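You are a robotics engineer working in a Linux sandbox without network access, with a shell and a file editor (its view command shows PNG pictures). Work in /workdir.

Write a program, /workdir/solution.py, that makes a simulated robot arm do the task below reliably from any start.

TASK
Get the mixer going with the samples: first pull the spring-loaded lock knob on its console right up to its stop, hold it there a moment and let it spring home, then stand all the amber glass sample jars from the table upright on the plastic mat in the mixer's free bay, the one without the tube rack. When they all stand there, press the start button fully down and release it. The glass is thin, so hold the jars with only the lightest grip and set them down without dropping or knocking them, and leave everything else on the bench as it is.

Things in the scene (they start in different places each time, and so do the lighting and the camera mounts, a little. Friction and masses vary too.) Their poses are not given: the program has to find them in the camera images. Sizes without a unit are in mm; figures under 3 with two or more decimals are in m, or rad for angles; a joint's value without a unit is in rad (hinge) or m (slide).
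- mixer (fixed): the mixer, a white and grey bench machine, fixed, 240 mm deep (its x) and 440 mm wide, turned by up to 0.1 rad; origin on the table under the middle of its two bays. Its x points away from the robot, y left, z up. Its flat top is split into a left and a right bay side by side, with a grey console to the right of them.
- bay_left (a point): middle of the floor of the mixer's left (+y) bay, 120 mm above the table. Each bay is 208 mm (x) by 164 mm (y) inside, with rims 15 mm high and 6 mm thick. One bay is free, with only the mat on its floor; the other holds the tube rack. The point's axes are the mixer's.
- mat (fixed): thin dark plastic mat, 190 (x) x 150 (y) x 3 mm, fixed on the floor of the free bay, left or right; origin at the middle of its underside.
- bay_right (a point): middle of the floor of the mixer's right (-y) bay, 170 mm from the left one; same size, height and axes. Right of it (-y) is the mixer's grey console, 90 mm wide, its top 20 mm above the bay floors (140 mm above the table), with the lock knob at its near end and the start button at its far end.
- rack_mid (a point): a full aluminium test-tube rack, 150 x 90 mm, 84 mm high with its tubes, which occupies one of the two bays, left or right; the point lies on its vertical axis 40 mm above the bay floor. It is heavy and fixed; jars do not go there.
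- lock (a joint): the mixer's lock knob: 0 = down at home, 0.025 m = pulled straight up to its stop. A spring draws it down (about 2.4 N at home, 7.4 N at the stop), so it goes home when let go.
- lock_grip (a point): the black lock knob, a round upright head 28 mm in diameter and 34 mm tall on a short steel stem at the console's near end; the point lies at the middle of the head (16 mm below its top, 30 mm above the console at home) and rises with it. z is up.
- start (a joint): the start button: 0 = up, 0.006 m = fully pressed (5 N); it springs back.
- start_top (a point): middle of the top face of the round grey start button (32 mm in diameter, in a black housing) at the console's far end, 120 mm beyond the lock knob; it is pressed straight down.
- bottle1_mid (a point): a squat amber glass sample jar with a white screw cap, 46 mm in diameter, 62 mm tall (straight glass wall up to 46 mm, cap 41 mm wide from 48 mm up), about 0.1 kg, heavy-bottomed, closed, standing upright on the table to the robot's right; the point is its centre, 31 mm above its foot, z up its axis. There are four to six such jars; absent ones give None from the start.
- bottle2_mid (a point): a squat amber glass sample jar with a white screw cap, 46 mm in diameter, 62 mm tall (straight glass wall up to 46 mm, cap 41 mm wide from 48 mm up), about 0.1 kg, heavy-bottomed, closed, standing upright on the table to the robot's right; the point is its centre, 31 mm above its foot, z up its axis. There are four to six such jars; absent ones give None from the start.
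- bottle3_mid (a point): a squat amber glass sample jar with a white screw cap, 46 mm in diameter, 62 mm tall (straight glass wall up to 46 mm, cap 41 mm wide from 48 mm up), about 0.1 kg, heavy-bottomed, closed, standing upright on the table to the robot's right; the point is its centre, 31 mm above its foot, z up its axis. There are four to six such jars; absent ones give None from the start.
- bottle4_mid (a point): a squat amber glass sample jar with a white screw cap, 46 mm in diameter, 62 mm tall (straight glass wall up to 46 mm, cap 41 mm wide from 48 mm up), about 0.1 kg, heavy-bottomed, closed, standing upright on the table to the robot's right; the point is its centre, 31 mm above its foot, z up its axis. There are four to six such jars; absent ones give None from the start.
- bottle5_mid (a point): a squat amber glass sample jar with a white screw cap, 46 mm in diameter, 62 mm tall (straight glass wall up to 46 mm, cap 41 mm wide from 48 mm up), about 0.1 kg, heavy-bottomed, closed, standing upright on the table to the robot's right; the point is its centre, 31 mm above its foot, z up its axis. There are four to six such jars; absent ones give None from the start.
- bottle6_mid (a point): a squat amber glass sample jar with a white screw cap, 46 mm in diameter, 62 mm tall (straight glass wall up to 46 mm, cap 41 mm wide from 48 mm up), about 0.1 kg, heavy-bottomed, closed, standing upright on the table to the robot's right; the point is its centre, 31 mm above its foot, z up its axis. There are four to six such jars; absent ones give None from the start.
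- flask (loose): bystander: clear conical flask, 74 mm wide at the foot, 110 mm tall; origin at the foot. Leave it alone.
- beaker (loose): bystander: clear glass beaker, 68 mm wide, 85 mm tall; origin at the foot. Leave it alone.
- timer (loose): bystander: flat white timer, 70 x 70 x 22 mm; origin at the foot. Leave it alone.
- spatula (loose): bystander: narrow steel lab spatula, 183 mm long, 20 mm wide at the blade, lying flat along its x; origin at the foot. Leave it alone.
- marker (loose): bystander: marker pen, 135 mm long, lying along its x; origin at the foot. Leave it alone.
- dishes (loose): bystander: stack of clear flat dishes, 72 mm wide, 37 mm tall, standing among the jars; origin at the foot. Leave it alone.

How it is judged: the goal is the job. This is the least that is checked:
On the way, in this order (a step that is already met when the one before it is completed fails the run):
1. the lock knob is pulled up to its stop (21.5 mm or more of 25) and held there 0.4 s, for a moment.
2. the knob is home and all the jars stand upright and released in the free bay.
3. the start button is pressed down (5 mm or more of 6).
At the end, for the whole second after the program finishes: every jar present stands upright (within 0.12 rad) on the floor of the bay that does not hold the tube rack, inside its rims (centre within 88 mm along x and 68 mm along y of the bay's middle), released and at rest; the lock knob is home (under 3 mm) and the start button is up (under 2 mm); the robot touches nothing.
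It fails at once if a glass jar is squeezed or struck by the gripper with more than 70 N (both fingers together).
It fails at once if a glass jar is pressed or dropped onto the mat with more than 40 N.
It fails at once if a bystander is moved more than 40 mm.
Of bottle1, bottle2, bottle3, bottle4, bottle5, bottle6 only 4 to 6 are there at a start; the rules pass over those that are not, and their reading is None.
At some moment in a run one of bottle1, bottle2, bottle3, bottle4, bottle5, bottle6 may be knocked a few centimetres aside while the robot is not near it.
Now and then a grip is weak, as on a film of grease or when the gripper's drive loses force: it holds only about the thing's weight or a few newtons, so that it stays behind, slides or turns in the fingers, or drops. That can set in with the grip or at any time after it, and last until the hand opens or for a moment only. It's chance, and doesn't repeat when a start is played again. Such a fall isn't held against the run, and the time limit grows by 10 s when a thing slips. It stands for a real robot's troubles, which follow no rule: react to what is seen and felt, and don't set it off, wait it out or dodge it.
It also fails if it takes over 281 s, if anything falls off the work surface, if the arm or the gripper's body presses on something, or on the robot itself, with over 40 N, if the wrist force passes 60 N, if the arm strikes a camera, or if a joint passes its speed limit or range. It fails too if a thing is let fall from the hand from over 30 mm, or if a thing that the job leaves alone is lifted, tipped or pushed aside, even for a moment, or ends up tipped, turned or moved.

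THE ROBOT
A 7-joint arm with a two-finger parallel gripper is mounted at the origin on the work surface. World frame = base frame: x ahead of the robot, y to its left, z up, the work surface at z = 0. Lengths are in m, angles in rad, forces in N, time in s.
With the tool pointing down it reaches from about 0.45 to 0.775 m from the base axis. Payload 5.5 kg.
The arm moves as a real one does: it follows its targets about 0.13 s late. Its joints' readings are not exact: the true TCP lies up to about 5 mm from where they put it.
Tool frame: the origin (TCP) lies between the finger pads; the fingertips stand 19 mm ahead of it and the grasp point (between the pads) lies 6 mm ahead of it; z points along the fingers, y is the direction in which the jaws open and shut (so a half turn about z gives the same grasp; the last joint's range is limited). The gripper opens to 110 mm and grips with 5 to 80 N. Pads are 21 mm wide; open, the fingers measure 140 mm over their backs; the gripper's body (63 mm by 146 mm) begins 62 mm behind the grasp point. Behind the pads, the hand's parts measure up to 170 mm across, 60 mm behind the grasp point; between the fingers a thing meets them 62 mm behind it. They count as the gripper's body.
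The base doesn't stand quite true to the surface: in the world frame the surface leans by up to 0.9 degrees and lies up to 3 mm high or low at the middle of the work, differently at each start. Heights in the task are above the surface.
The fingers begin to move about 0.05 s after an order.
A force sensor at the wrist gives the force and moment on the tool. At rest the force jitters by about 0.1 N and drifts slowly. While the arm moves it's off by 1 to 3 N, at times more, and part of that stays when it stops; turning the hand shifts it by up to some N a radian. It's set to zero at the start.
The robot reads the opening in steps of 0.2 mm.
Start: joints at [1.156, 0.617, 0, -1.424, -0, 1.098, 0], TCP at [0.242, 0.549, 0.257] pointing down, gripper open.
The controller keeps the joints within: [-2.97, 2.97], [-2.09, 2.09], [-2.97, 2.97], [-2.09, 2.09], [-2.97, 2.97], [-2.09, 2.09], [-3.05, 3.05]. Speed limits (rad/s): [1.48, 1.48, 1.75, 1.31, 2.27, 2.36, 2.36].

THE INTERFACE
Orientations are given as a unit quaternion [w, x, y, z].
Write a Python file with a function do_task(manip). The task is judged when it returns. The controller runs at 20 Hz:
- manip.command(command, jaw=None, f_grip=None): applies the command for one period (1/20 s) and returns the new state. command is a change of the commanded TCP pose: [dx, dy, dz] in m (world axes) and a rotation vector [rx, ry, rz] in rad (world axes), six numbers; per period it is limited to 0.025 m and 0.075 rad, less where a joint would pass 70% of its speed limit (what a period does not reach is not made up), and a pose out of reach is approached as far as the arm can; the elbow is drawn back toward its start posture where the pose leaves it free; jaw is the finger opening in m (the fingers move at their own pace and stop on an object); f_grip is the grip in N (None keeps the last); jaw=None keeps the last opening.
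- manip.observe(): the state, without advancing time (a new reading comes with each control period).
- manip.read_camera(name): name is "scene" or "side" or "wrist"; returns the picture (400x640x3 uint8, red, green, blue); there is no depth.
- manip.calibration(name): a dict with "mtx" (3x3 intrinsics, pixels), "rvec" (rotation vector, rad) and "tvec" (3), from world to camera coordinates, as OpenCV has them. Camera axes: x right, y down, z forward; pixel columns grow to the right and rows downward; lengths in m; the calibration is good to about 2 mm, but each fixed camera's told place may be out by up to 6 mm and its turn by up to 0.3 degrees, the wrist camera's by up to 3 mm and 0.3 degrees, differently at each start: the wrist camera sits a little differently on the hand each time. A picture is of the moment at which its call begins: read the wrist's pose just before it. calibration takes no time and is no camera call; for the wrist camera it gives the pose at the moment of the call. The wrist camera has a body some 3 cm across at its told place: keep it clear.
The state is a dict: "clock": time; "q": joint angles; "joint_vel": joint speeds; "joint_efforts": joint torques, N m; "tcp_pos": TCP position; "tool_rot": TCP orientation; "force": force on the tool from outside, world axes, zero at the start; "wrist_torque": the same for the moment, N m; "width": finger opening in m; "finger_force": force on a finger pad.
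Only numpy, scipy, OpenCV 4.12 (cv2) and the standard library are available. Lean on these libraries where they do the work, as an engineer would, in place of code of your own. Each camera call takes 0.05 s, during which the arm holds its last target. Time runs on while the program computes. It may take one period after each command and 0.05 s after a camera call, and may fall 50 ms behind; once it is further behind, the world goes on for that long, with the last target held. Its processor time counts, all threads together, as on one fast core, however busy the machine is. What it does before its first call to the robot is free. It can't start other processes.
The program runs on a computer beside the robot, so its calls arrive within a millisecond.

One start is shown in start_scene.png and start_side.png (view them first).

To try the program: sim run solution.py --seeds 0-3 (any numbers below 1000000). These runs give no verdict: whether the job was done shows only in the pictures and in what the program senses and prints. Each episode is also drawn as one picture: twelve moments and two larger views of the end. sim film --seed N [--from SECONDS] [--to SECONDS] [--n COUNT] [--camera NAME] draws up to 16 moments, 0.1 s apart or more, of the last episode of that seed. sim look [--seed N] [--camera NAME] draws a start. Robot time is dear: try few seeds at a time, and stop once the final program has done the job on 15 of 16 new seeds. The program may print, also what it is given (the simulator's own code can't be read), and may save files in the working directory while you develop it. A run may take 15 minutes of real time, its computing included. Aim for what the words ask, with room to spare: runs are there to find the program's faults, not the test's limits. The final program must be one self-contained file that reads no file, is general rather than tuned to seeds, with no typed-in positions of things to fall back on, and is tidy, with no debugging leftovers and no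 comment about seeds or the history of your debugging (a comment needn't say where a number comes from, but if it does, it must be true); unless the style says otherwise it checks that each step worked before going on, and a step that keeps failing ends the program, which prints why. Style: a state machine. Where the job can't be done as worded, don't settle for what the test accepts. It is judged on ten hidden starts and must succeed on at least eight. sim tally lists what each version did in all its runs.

```bash
cd /workdir; ls -la; sim --help; nproc; python3 -c "import cv2,scipy,numpy;print(cv2.__version__,scipy.__version__,numpy.__version__)"
```

View /workdir/start_scene.png

View /workdir/start_side.png

```text
total 624
drwxr-xr-x  3 agent agent   4096 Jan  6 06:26 .
drwxr-xr-x 23 root  root    4096 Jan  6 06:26 ..
drwxr-xr-x  2 agent agent   4096 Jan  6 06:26 pics
-rw-r--r--  1 agent agent 311771 Jan  1  1970 start_scene.png
-rw-r--r--  1 agent agent 309713 Jan  1  1970 start_side.png
usage: sim [-h] {run,look,film,tally} ...

positional arguments:
  {run,look,film,tally}

options:
  -h, --help            show this help message and exit
4
4.12.0 1.16.1 2.3.5
```

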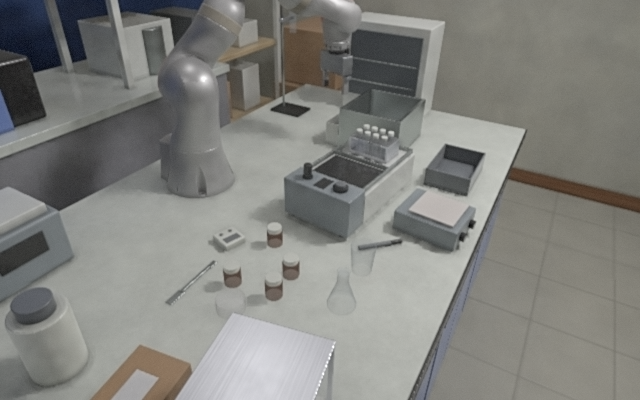

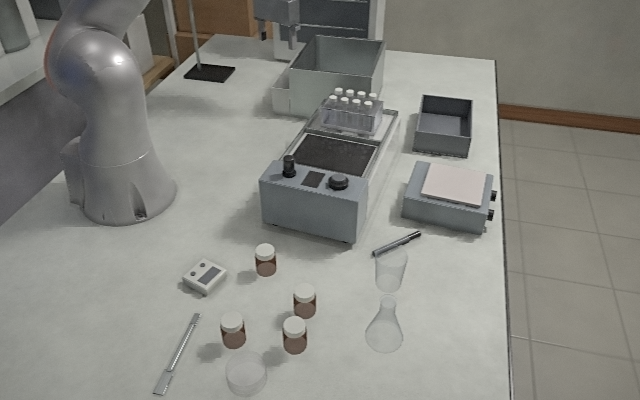

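```bash
cd /workdir; for c in run look film tally; do sim $c --help; done; ls pics; for s in 1 2 3; do sim look --seed $s --camera side; done; sim look --seed 1 --camera wrist; ls pics
```

```text
usage: sim run [-h] [--seeds SEEDS] [--film] program

positional arguments:
  program

options:
  -h, --help     show this help message and exit
  --seeds SEEDS
  --film
usage: sim look [-h] [--seed SEED] [--camera CAMERA]

options:
  -h, --help       show this help message and exit
  --seed SEED
  --camera CAMERA
usage: sim film [-h] [--seed SEED] [--from START] [--to STOP] [--n N]
                [--camera CAMERA]

options:
  -h, --help       show this help message and exit
  --seed SEED
  --from START
  --to STOP
  --n N
  --camera CAMERA
usage: sim tally [-h] [program]

positional arguments:
  program

options:
  -h, --help  show this help message and exit
picture: /workdir/pics/look_1.png
picture: /workdir/pics/look_2.png
picture: /workdir/pics/look_3.png
picture: /workdir/pics/look_4.png
look_1.png
look_2.png
look_3.png
look_4.png
```

View /workdir/pics/look_1.png

View /workdir/pics/look_2.png

View /workdir/pics/look_3.png

View /workdir/pics/look_4.png

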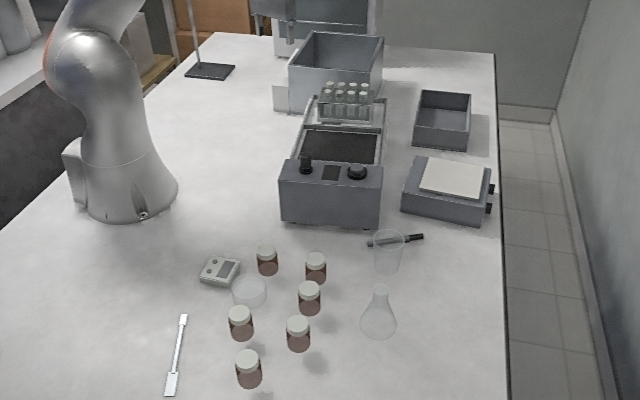

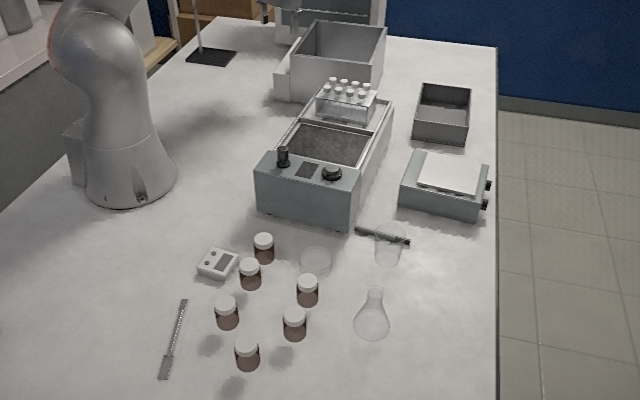

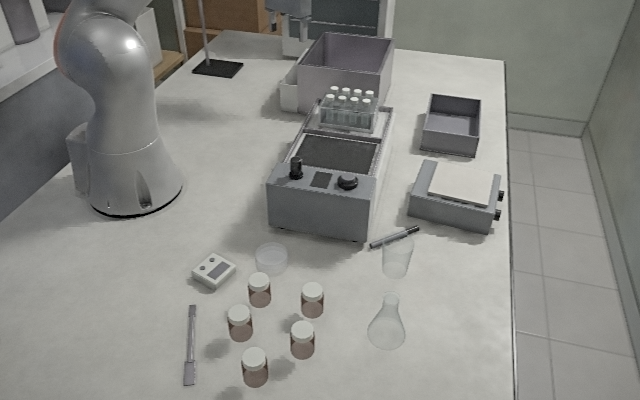

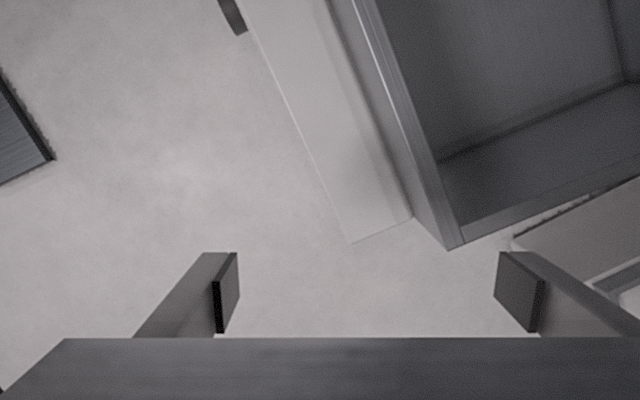

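```bash
cd /workdir; mkdir -p dev data; cat > dev/p0.py <<'E'
import numpy as np, cv2
from scipy.spatial.transform import Rotation as R
np.set_printoptions(precision=4,suppress=True)
def do_task(m):
    s=m.observe(); print(s)
    Rt=R.from_quat(np.roll(s['tool_rot'],-1)).as_matrix(); print(Rt)
    for n in ('scene','side','wrist'):
        c=m.calibration(n); Rc=cv2.Rodrigues(np.array(c['rvec'],float))[0]; p=-Rc.T@np.ravel(c['tvec'])
        print(n,c['mtx'],p,Rc.T,sep='\n')
        if n=='wrist': print(Rt.T@(p-s['tcp_pos']),Rt.T@Rc.T,sep='\n')
E
sim run dev/p0.py --seeds 0
```

```text
seed 0: ran (1.3 s)
  peaks (forces smoothed over 0.04 s; joint_speed as a share of its limit): {'wrist_N': 0.03, 'joint_speed': 0.0}
  printed:
    {'clock': 0.0, 'q': array([ 1.156 ,  0.6173,  0.    , -1.4244, -0.    ,  1.0983,  0.    ]), 'joint_vel': array([-0.0014, -0.0005, -0.0015,  0.0002,  0.0011,  0.0024,  0.    ]), 'joint_efforts': array([ -0.251 , -60.5795,  -0.5761,  24.6264,  -0.637 ,   0.015 ,
             0.0129]), 'tcp_pos': array([0.2418, 0.5491, 0.2565]), 'tool_rot': array([ 0.0007, -0.5463,  0.8376,  0.0004]), 'force': array([0., 0., 0.]), 'wrist_torque': array([-0.0033, -0.0022, -0.005 ]), 'finger_force': 0.0, 'width': 0.110475}
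    [[-0.403  -0.9152  0.0006]
     [-0.9152  0.403   0.0015]
     [-0.0016  0.     -1.    ]]
    scene
    [[443.2494   0.     320.2382]
     [  0.     443.2494 196.9103]
     [  0.       0.       1.    ]]
    [ 1.022  -1.0243  0.8298]
    [[ 0.8845  0.2564 -0.3898]
     [ 0.4665 -0.4787  0.7438]
     [ 0.0041 -0.8397 -0.543 ]]
    side
    [[509.3853   0.     314.8773]
     [  0.     509.3853 197.4858]
     [  0.       0.       1.    ]]
    [ 0.7587 -0.9333  0.8171]
    [[ 0.9635  0.1706 -0.2063]
     [ 0.2675 -0.5858  0.765 ]
     [ 0.0097 -0.7923 -0.6101]]
    wrist
    [[350.0686   0.     319.0633]
     [  0.     350.0686 205.7375]
     [  0.       0.       1.    ]]
    [0.2475 0.6174 0.3753]
    [[ 0.9151 -0.3891 -0.1057]
     [-0.4032 -0.8838 -0.2374]
     [-0.001   0.2599 -0.9656]]
    [-0.065   0.0223 -0.1187]
    [[ 0.0002  0.9652  0.2614]
     [-1.     -0.      0.001 ]
     [ 0.001  -0.2614  0.9652]]
1 run
```

```bash
cd /workdir; cat > dev/a.py <<'E'
import numpy as np
K=np.array([[509.38,0,314.88],[0,509.38,197.49],[0,0,1]]);p=np.array([0.7587,-0.9333,0.8171]);Rw=np.array([[0.9635,0.1706,-0.2063],[0.2675,-0.5858,0.765],[0.0097,-0.7923,-0.6101]])
def bp(u,v,z):
    d=Rw@np.linalg.solve(K,[u,v,1]);return (p+d*(z-p[2])/d[2]).round(3)
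for n,a in dict(knob=(289,158,.186),btn=(338,179,.155),mat=(335,154,.123),j1=(265,250,.062),j2=(304,293,.062),j3=(232,322,.062),j4=(294,326,.062),dish=(246,368,.037),flask=(384,337,0),beaker=(389,280,0),timer=(205,272,.022),box=(378,77,.15),hot=(455,183,.08),spat=(178,352,0)).items(): print(n,bp(*a))
E
python3 dev/a.py
cat > dev/p1.py <<'E'
import numpy as np, cv2, pickle, time
from scipy.spatial.transform import Rotation as R
np.set_printoptions(precision=4,suppress=True,linewidth=150)
def down(yaw): return R.from_euler('z',yaw)*R.from_matrix(np.diag([-1.,1,-1]))
def do_task(m):
    s=m.observe(); P=np.array(s['tcp_pos']); Q=R.from_quat(np.roll(s['tool_rot'],-1)); out=[]
    def go(p,yaw,v=.25,jaw=None):
        nonlocal P,Q
        p=np.array(p); d=p-P; r=(down(yaw)*Q.inv()).as_rotvec()
        n=int(max(np.linalg.norm(d)/v,np.linalg.norm(r)/.7)*1.6*20)+4
        f=(1-np.cos(np.linspace(0,np.pi,n+1)))/2
        for k in np.diff(f): m.command(np.r_[d*k,r*k],jaw=jaw)
        P=p;Q=down(yaw)
        for i in range(10): s=m.command(np.zeros(6))
        print(round(s['clock'],2),s['tcp_pos']-P,(R.from_quat(np.roll(s['tool_rot'],-1))*Q.inv()).as_rotvec(),s['q'],s['force'],s['width'],s['finger_force'])
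    def snap(n):
        s=m.observe();c=m.calibration(n);out.append((n,s,c,m.read_camera(n)))
    snap('side');snap('scene')
    go([.30,.50,.36],1.0)
    go([.53,.25,.36],0.3)
    go([.55,.12,.36],0);snap('wrist')
    go([.55,-.04,.27],0);snap('wrist')
    go([.55,-.33,.30],0);snap('wrist');snap('side')
    go([.55,-.33,.17],0,jaw=.06);snap('wrist')
    go([.55,-.33,.17],-1.5,jaw=0);snap('wrist')
    pickle.dump(out,open('data/p1_%d.pkl'%(time.time()*10%1e7),'wb'))
E
sim run dev/p1.py --seeds 0-1; ls data
```

```text
knob [ 0.45  -0.018  0.186]
btn [ 0.566 -0.023  0.155]
mat [0.525 0.124 0.123]
j1 [ 0.45  -0.194  0.062]
j2 [ 0.565 -0.287  0.062]
j3 [ 0.457 -0.391  0.062]
j4 [ 0.57  -0.368  0.062]
dish [ 0.51  -0.459  0.037]
flask [ 0.73  -0.299  0.   ]
beaker [ 0.716 -0.147 -0.   ]
timer [ 0.334 -0.254  0.022]
box [0.557 0.549 0.15 ]
hot [0.827 0.145 0.08 ]
spat [ 0.363 -0.44   0.   ]
seed 0: ran (17.55 s)
  peaks (forces smoothed over 0.04 s; joint_speed as a share of its limit): {'wrist_N': 1.41, 'joint_speed': 0.26}
  printed:
    1.6 [-0. -0. -0.] [-0.  0.  0.] [ 1.0555  0.4897 -0.0376 -1.3501  0.0183  1.3022  0.0175] [ 0.3951  0.1037 -0.2535] 0.110475 0.0
    4.45 [ 0. -0. -0.] [-0.  0. -0.] [ 0.5428  0.5    -0.1539 -1.3397  0.0762  1.3076  0.0876] [ 2.2262 -1.3122 -0.0645] 0.110475 0.0
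    5.95 [-0. -0. -0.] [-0.      0.0001  0.    ] [ 0.3289  0.4465 -0.1628 -1.42    0.0731  1.281   0.1609] [ 2.7381 -2.4668 -0.1091] 0.110475 0.0
    7.85 [-0. -0. -0.] [-0.  0.  0.] [ 0.0109  0.503  -0.1153 -1.5763  0.0634  1.066  -0.1209] [ 2.7383 -2.4721 -0.1355] 0.110475 0.0
    10.45 [ 0. -0. -0.] [-0.  0.  0.] [-0.4948  0.6724 -0.078  -1.2157  0.0511  1.2554 -0.5718] [ 2.6762 -2.3589 -0.1197] 0.110475 0.0
    12.05 [ 0. -0.  0.] [-0.  0. -0.] [-0.5166  0.8103 -0.0394 -1.3287  0.0338  1.0033 -0.5619] [ 2.5959 -2.5538  0.0255] 0.060074999999999996 0.0
    16.2 [-0. -0. -0.] [0. 0. 0.] [-0.4423  0.8157 -0.1625 -1.3287  0.1398  1.0083  0.8709] [ 0.4443 -6.5585 -0.0498] 0.00045 0.0
seed 1: ran (17.55 s)
  peaks (forces smoothed over 0.04 s; joint_speed as a share of its limit): {'wrist_N': 1.4, 'joint_speed': 0.26}
  printed:
    1.6 [0. 0. 0.] [ 0. -0.  0.] [ 1.0555  0.4896 -0.0376 -1.3501  0.0183  1.3022  0.0175] [-0.4193 -0.1689 -0.0267] 0.110475 0.0
    4.45 [0. 0. 0.] [ 0. -0. -0.] [ 0.5428  0.5    -0.1539 -1.3397  0.0762  1.3076  0.0876] [-2.0217 -0.264  -0.0972] 0.110475 0.0
    5.95 [ 0. -0.  0.] [-0. -0. -0.] [ 0.3289  0.4465 -0.1628 -1.42    0.0731  1.2809  0.1609] [-2.6127  0.0498 -0.1298] 0.110475 0.0
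    7.85 [0. 0. 0.] [-0. -0. -0.] [ 0.0109  0.503  -0.1153 -1.5763  0.0634  1.0659 -0.1209] [-2.5662  0.0451  0.0941] 0.110475 0.0
    10.45 [ 0. -0. -0.] [-0. -0. -0.] [-0.4948  0.6724 -0.078  -1.2157  0.0511  1.2554 -0.5718] [-2.3217  0.1116  0.0604] 0.110475 0.0
    12.05 [ 0. -0.  0.] [-0. -0. -0.] [-0.5166  0.8102 -0.0394 -1.3287  0.0338  1.0033 -0.5619] [-2.5822 -0.2411  0.025 ] 0.060074999999999996 0.0
    16.2 [ 0.  0. -0.] [-0.  0. -0.] [-0.4423  0.8157 -0.1626 -1.3287  0.1398  1.0082  0.8709] [-3.6938  2.8387 -0.0345] 0.00045 0.0
seed 0 drawn, picture: /workdir/pics/film_3_0.png
seed 1 drawn, picture: /workdir/pics/film_3_1.png
2 run
p1_2169496.pkl
p1_2169512.pkl
```

```bash
cd /workdir; cat > dev/sheet.py <<'E'
import sys,pickle,cv2,numpy as np
out=pickle.load(open(sys.argv[1],'rb'))
ims=[o[3][:,:,::-1] for o in out if o[0]=='wrist']+[o[3][:,:,::-1] for o in out if o[0]=='side'][-1:]
while len(ims)%2: ims.append(ims[0]*0)
cv2.imwrite(sys.argv[2],np.vstack([np.hstack(ims[i:i+2]) for i in range(0,len(ims),2)]))
E
python3 dev/sheet.py data/p1_2169496.pkl a.png;python3 dev/sheet.py data/p1_2169512.pkl b.png
```

View /workdir/a.png

View /workdir/b.png

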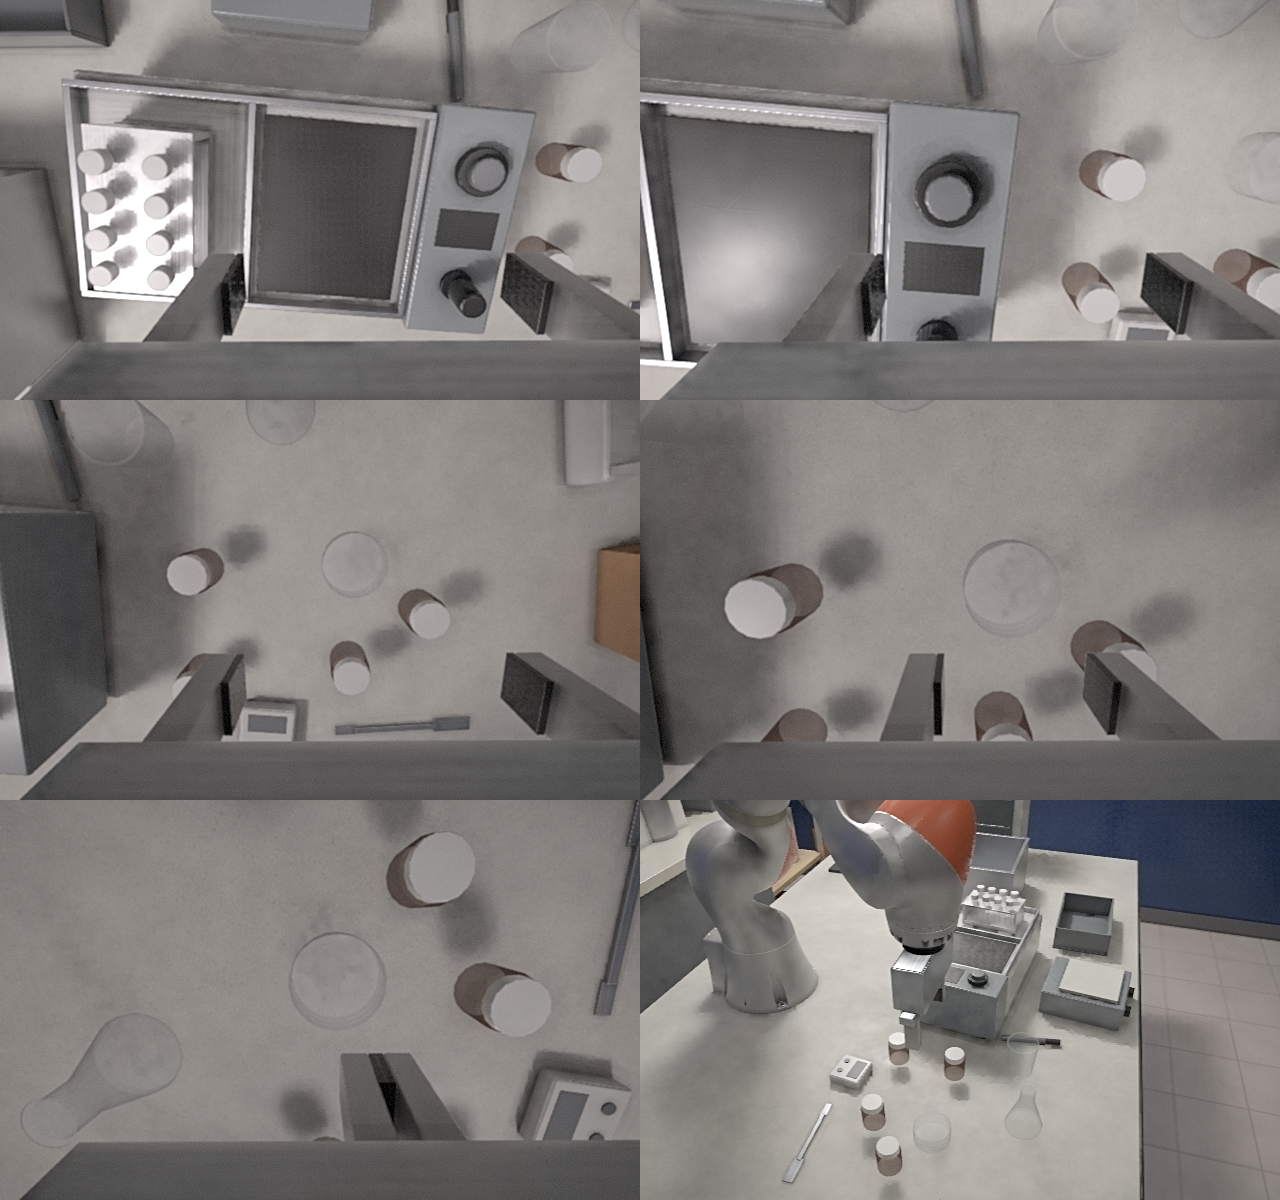

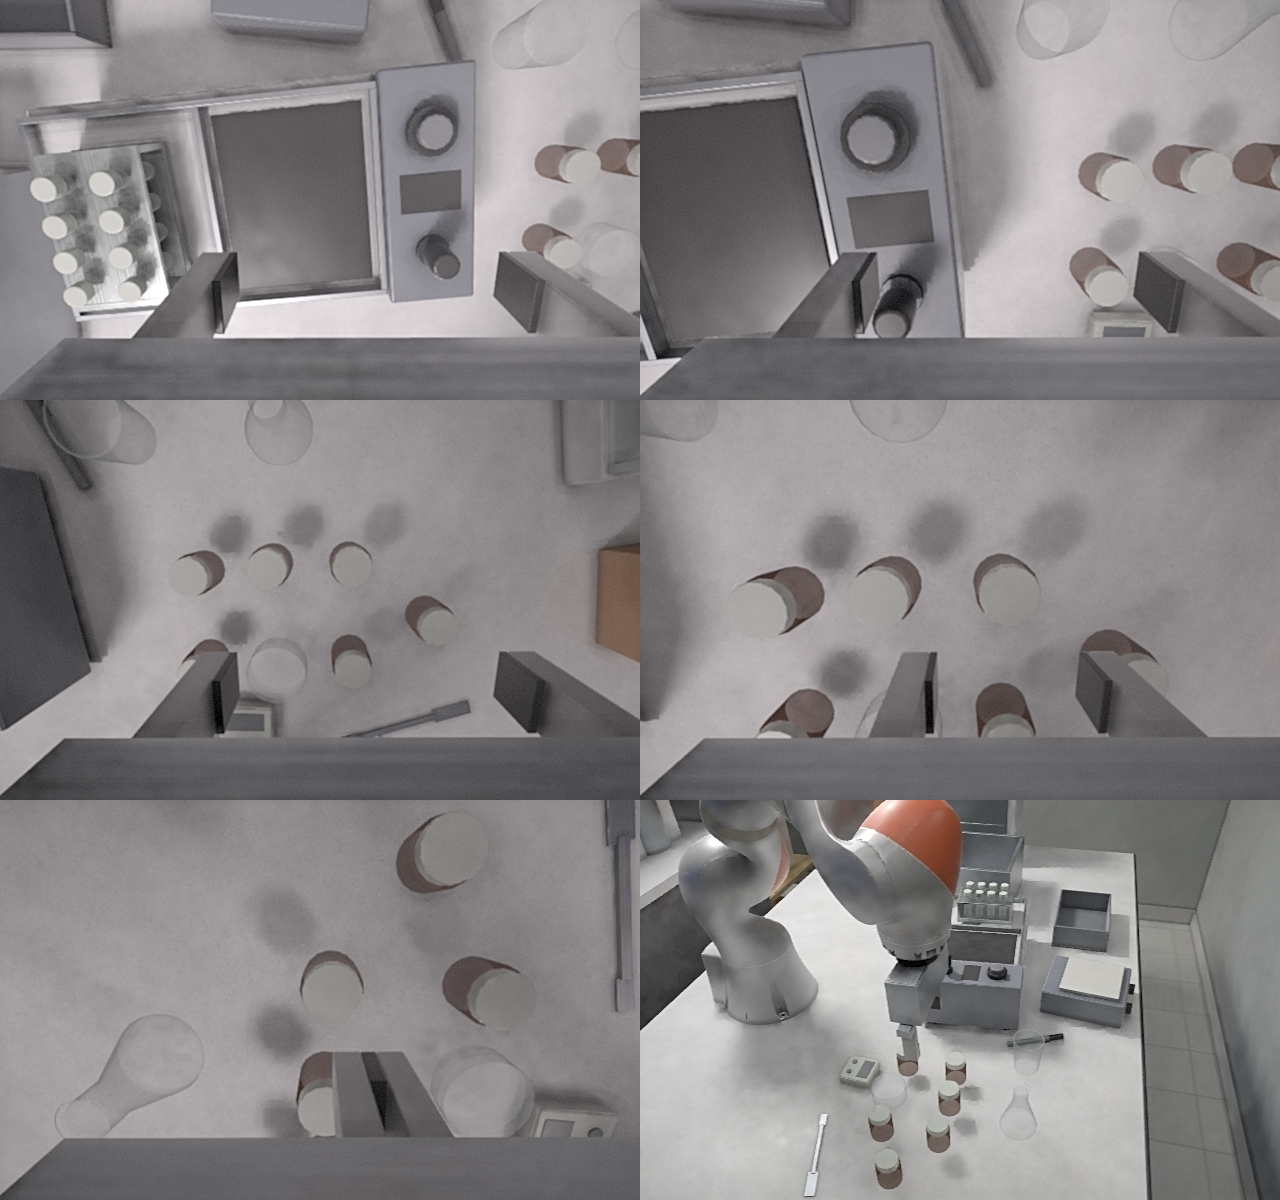

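```bash
cd /workdir; cat > dev/b.py <<'E'
import pickle,cv2,numpy as np,glob
from scipy.spatial.transform import Rotation as R
np.set_printoptions(precision=4,suppress=True,linewidth=150)
rows=[]
for f in sorted(glob.glob('data/p1*')):
    out=pickle.load(open(f,'rb'))
    for n,s,c,im in out:
        if n!='wrist':continue
        Rt=R.from_quat(np.roll(s['tool_rot'],-1)).as_matrix();Rc=cv2.Rodrigues(np.array(c['rvec'],float))[0]; p=-Rc.T@np.ravel(c['tvec'])
        print(Rt.T@(p-s['tcp_pos']),R.from_matrix(Rt.T@Rc.T).as_rotvec(),np.array(c['mtx']).ravel()[[0,2,5]])
    n,s,c,im=out[2]
    Rc=cv2.Rodrigues(np.array(c['rvec'],float))[0]
    z=.14;res=.0005
    A=np.array([[0,-res,.68],[-res,0,.42],[0,0,z]])
    H=np.array(c['mtx'])@(Rc@A+np.outer(np.ravel(c['tvec']),[0,0,1]))
    rows.append(cv2.warpPerspective(im[:,:,::-1],H,(1100,640),flags=cv2.INTER_CUBIC|cv2.WARP_INVERSE_MAP))
cv2.imwrite('a.png',np.vstack(rows))
E
python3 dev/b.py; for s in 4 5 6 7 8 9; do sim look --seed $s --camera side; done
python3 -c "
import cv2,numpy as np
i=[cv2.imread('/workdir/pics/look_%d.png'%k) for k in range(5,11)]
cv2.imwrite('/workdir/b.png',np.vstack([np.hstack(i[k:k+2]) for k in (0,2,4)]))"
```

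View /workdir/a.png

View /workdir/b.png

```text
[-0.065   0.0223 -0.1187] [-0.2084  0.2068 -1.5607] [350.0686 319.0633 205.7375]
[-0.065   0.0223 -0.1187] [-0.2084  0.2068 -1.5607] [350.0686 319.0633 205.7375]
[-0.065   0.0223 -0.1187] [-0.2084  0.2068 -1.5607] [350.0686 319.0633 205.7375]
[-0.065   0.0223 -0.1187] [-0.2084  0.2068 -1.5607] [350.0686 319.0633 205.7375]
[-0.065   0.0223 -0.1187] [-0.2084  0.2068 -1.5607] [350.0686 319.0633 205.7375]
[-0.065   0.0223 -0.1187] [-0.2084  0.2068 -1.5607] [350.0686 319.0633 205.7375]
[-0.065   0.0223 -0.1187] [-0.2084  0.2068 -1.5607] [350.0686 319.0633 205.7375]
[-0.065   0.0223 -0.1187] [-0.2084  0.2068 -1.5607] [350.0686 319.0633 205.7375]
[-0.065   0.0223 -0.1187] [-0.2084  0.2068 -1.5607] [350.0686 319.0633 205.7375]
[-0.065   0.0223 -0.1187] [-0.2084  0.2068 -1.5607] [350.0686 319.0633 205.7375]
picture: /workdir/pics/look_5.png
picture: /workdir/pics/look_6.png
picture: /workdir/pics/look_7.png
picture: /workdir/pics/look_8.png
picture: /workdir/pics/look_9.png
picture: /workdir/pics/look_10.png
```

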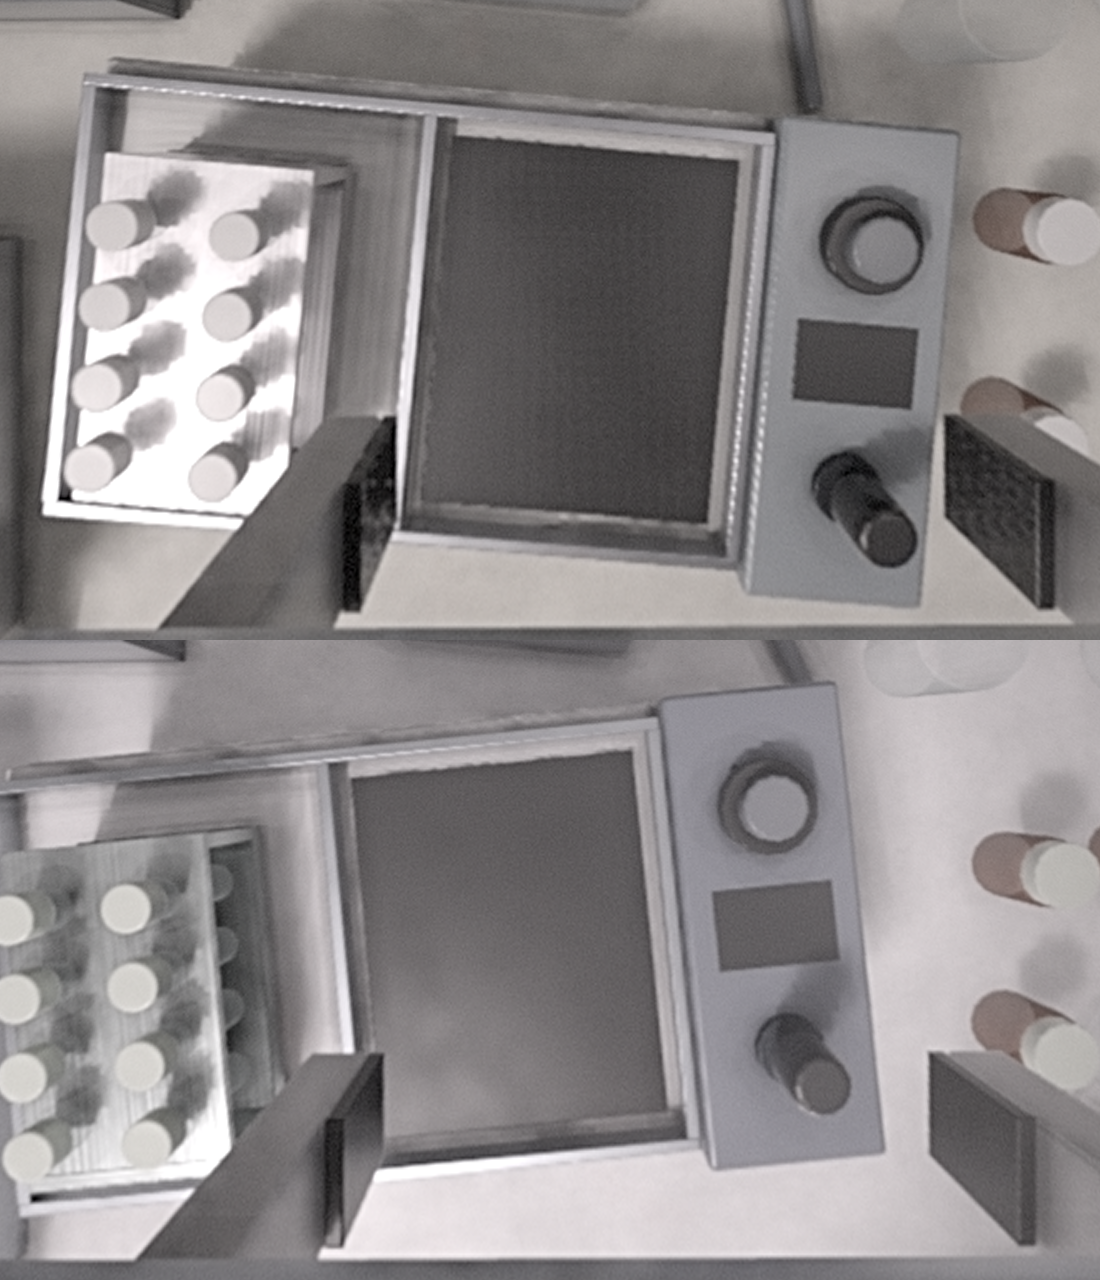

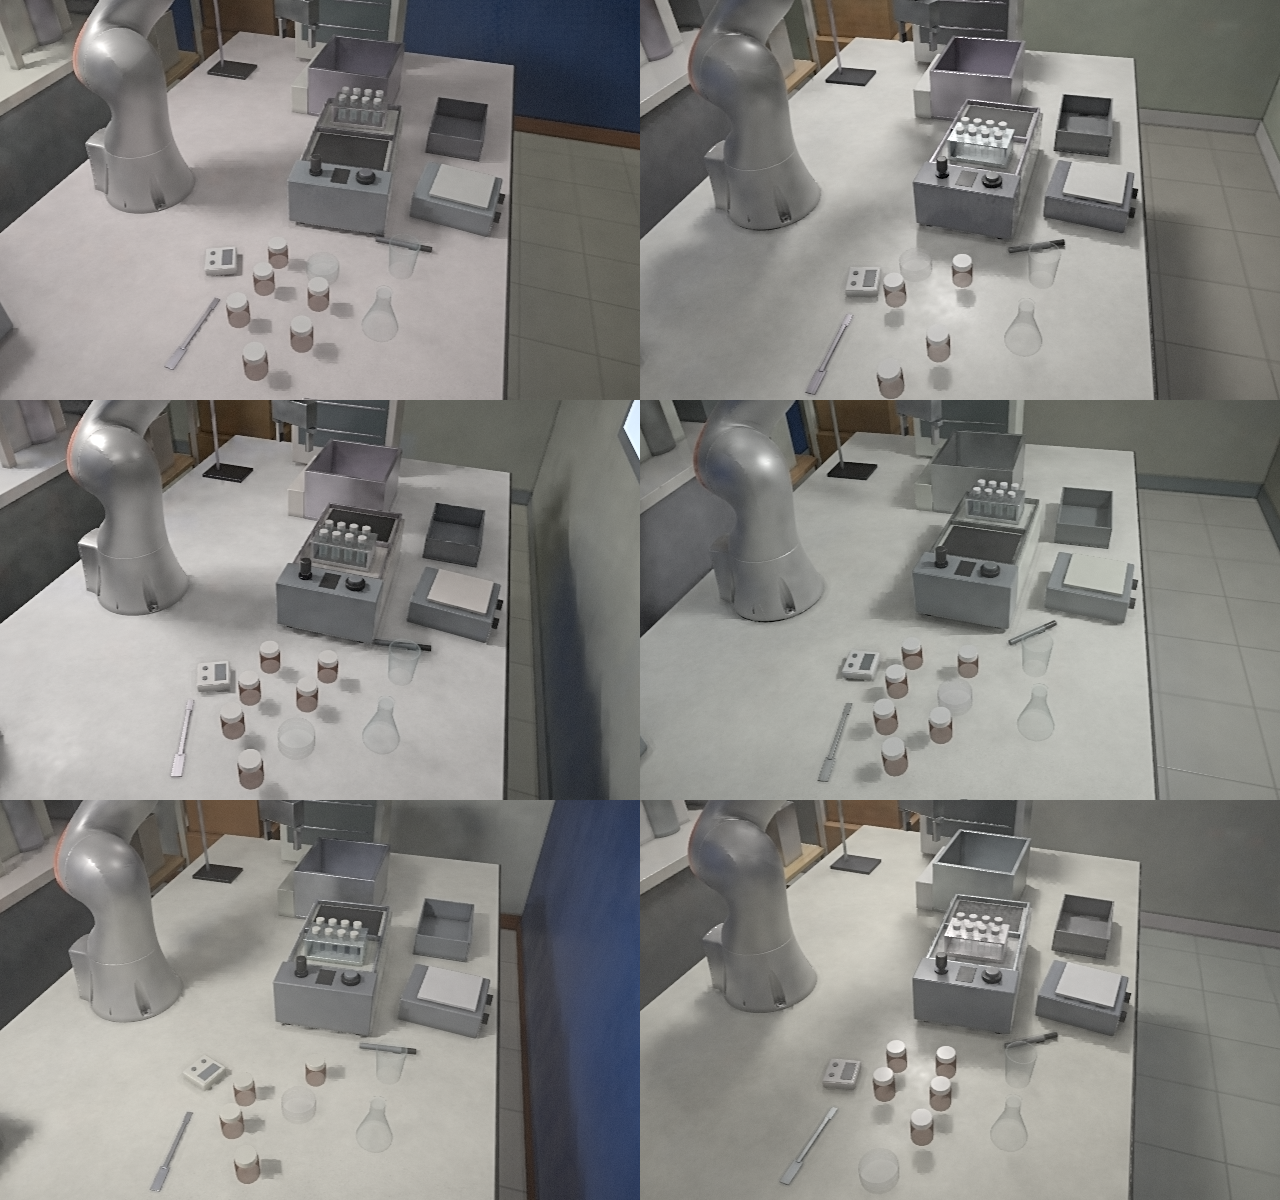

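```bash
cd /workdir; cat > dev/c.py <<'E'
import pickle,cv2,numpy as np,glob
from scipy.spatial.transform import Rotation as R
np.set_printoptions(precision=4,suppress=True,linewidth=150)
rows=[]
for f in sorted(glob.glob('data/p1*')):
    out=pickle.load(open(f,'rb'));row=[]
    for k in (4,7):
        n,s,c,im=out[k]
        Rt=R.from_quat(np.roll(s['tool_rot'],-1)).as_matrix()
        S=3;big=cv2.resize(im[:,:,::-1],None,fx=S,fy=S,interpolation=cv2.INTER_CUBIC); big=cv2.convertScaleAbs(big,alpha=1.5)
        w=s['width']/2
        for sg in (1,-1):
            for x in (-.0105,.0105):
                for y in (w,w+.015):
                    for z in (.019,-.007,-.019):
                        P=s['tcp_pos']+Rt@[x,sg*y,z]
                        uv=cv2.projectPoints(P[None],np.array(c['rvec']),np.array(c['tvec']),np.array(c['mtx']),None)[0].ravel()
                        cv2.circle(big,tuple(np.int32((uv+.5)*S)),3,(0,0,255) if x<0 else (0,255,0),-1)
        row.append(big[230*S:360*S,110*S:])
    rows+=row
cv2.imwrite('a.png',np.vstack(rows))
E
python3 dev/c.py
```

View /workdir/a.png

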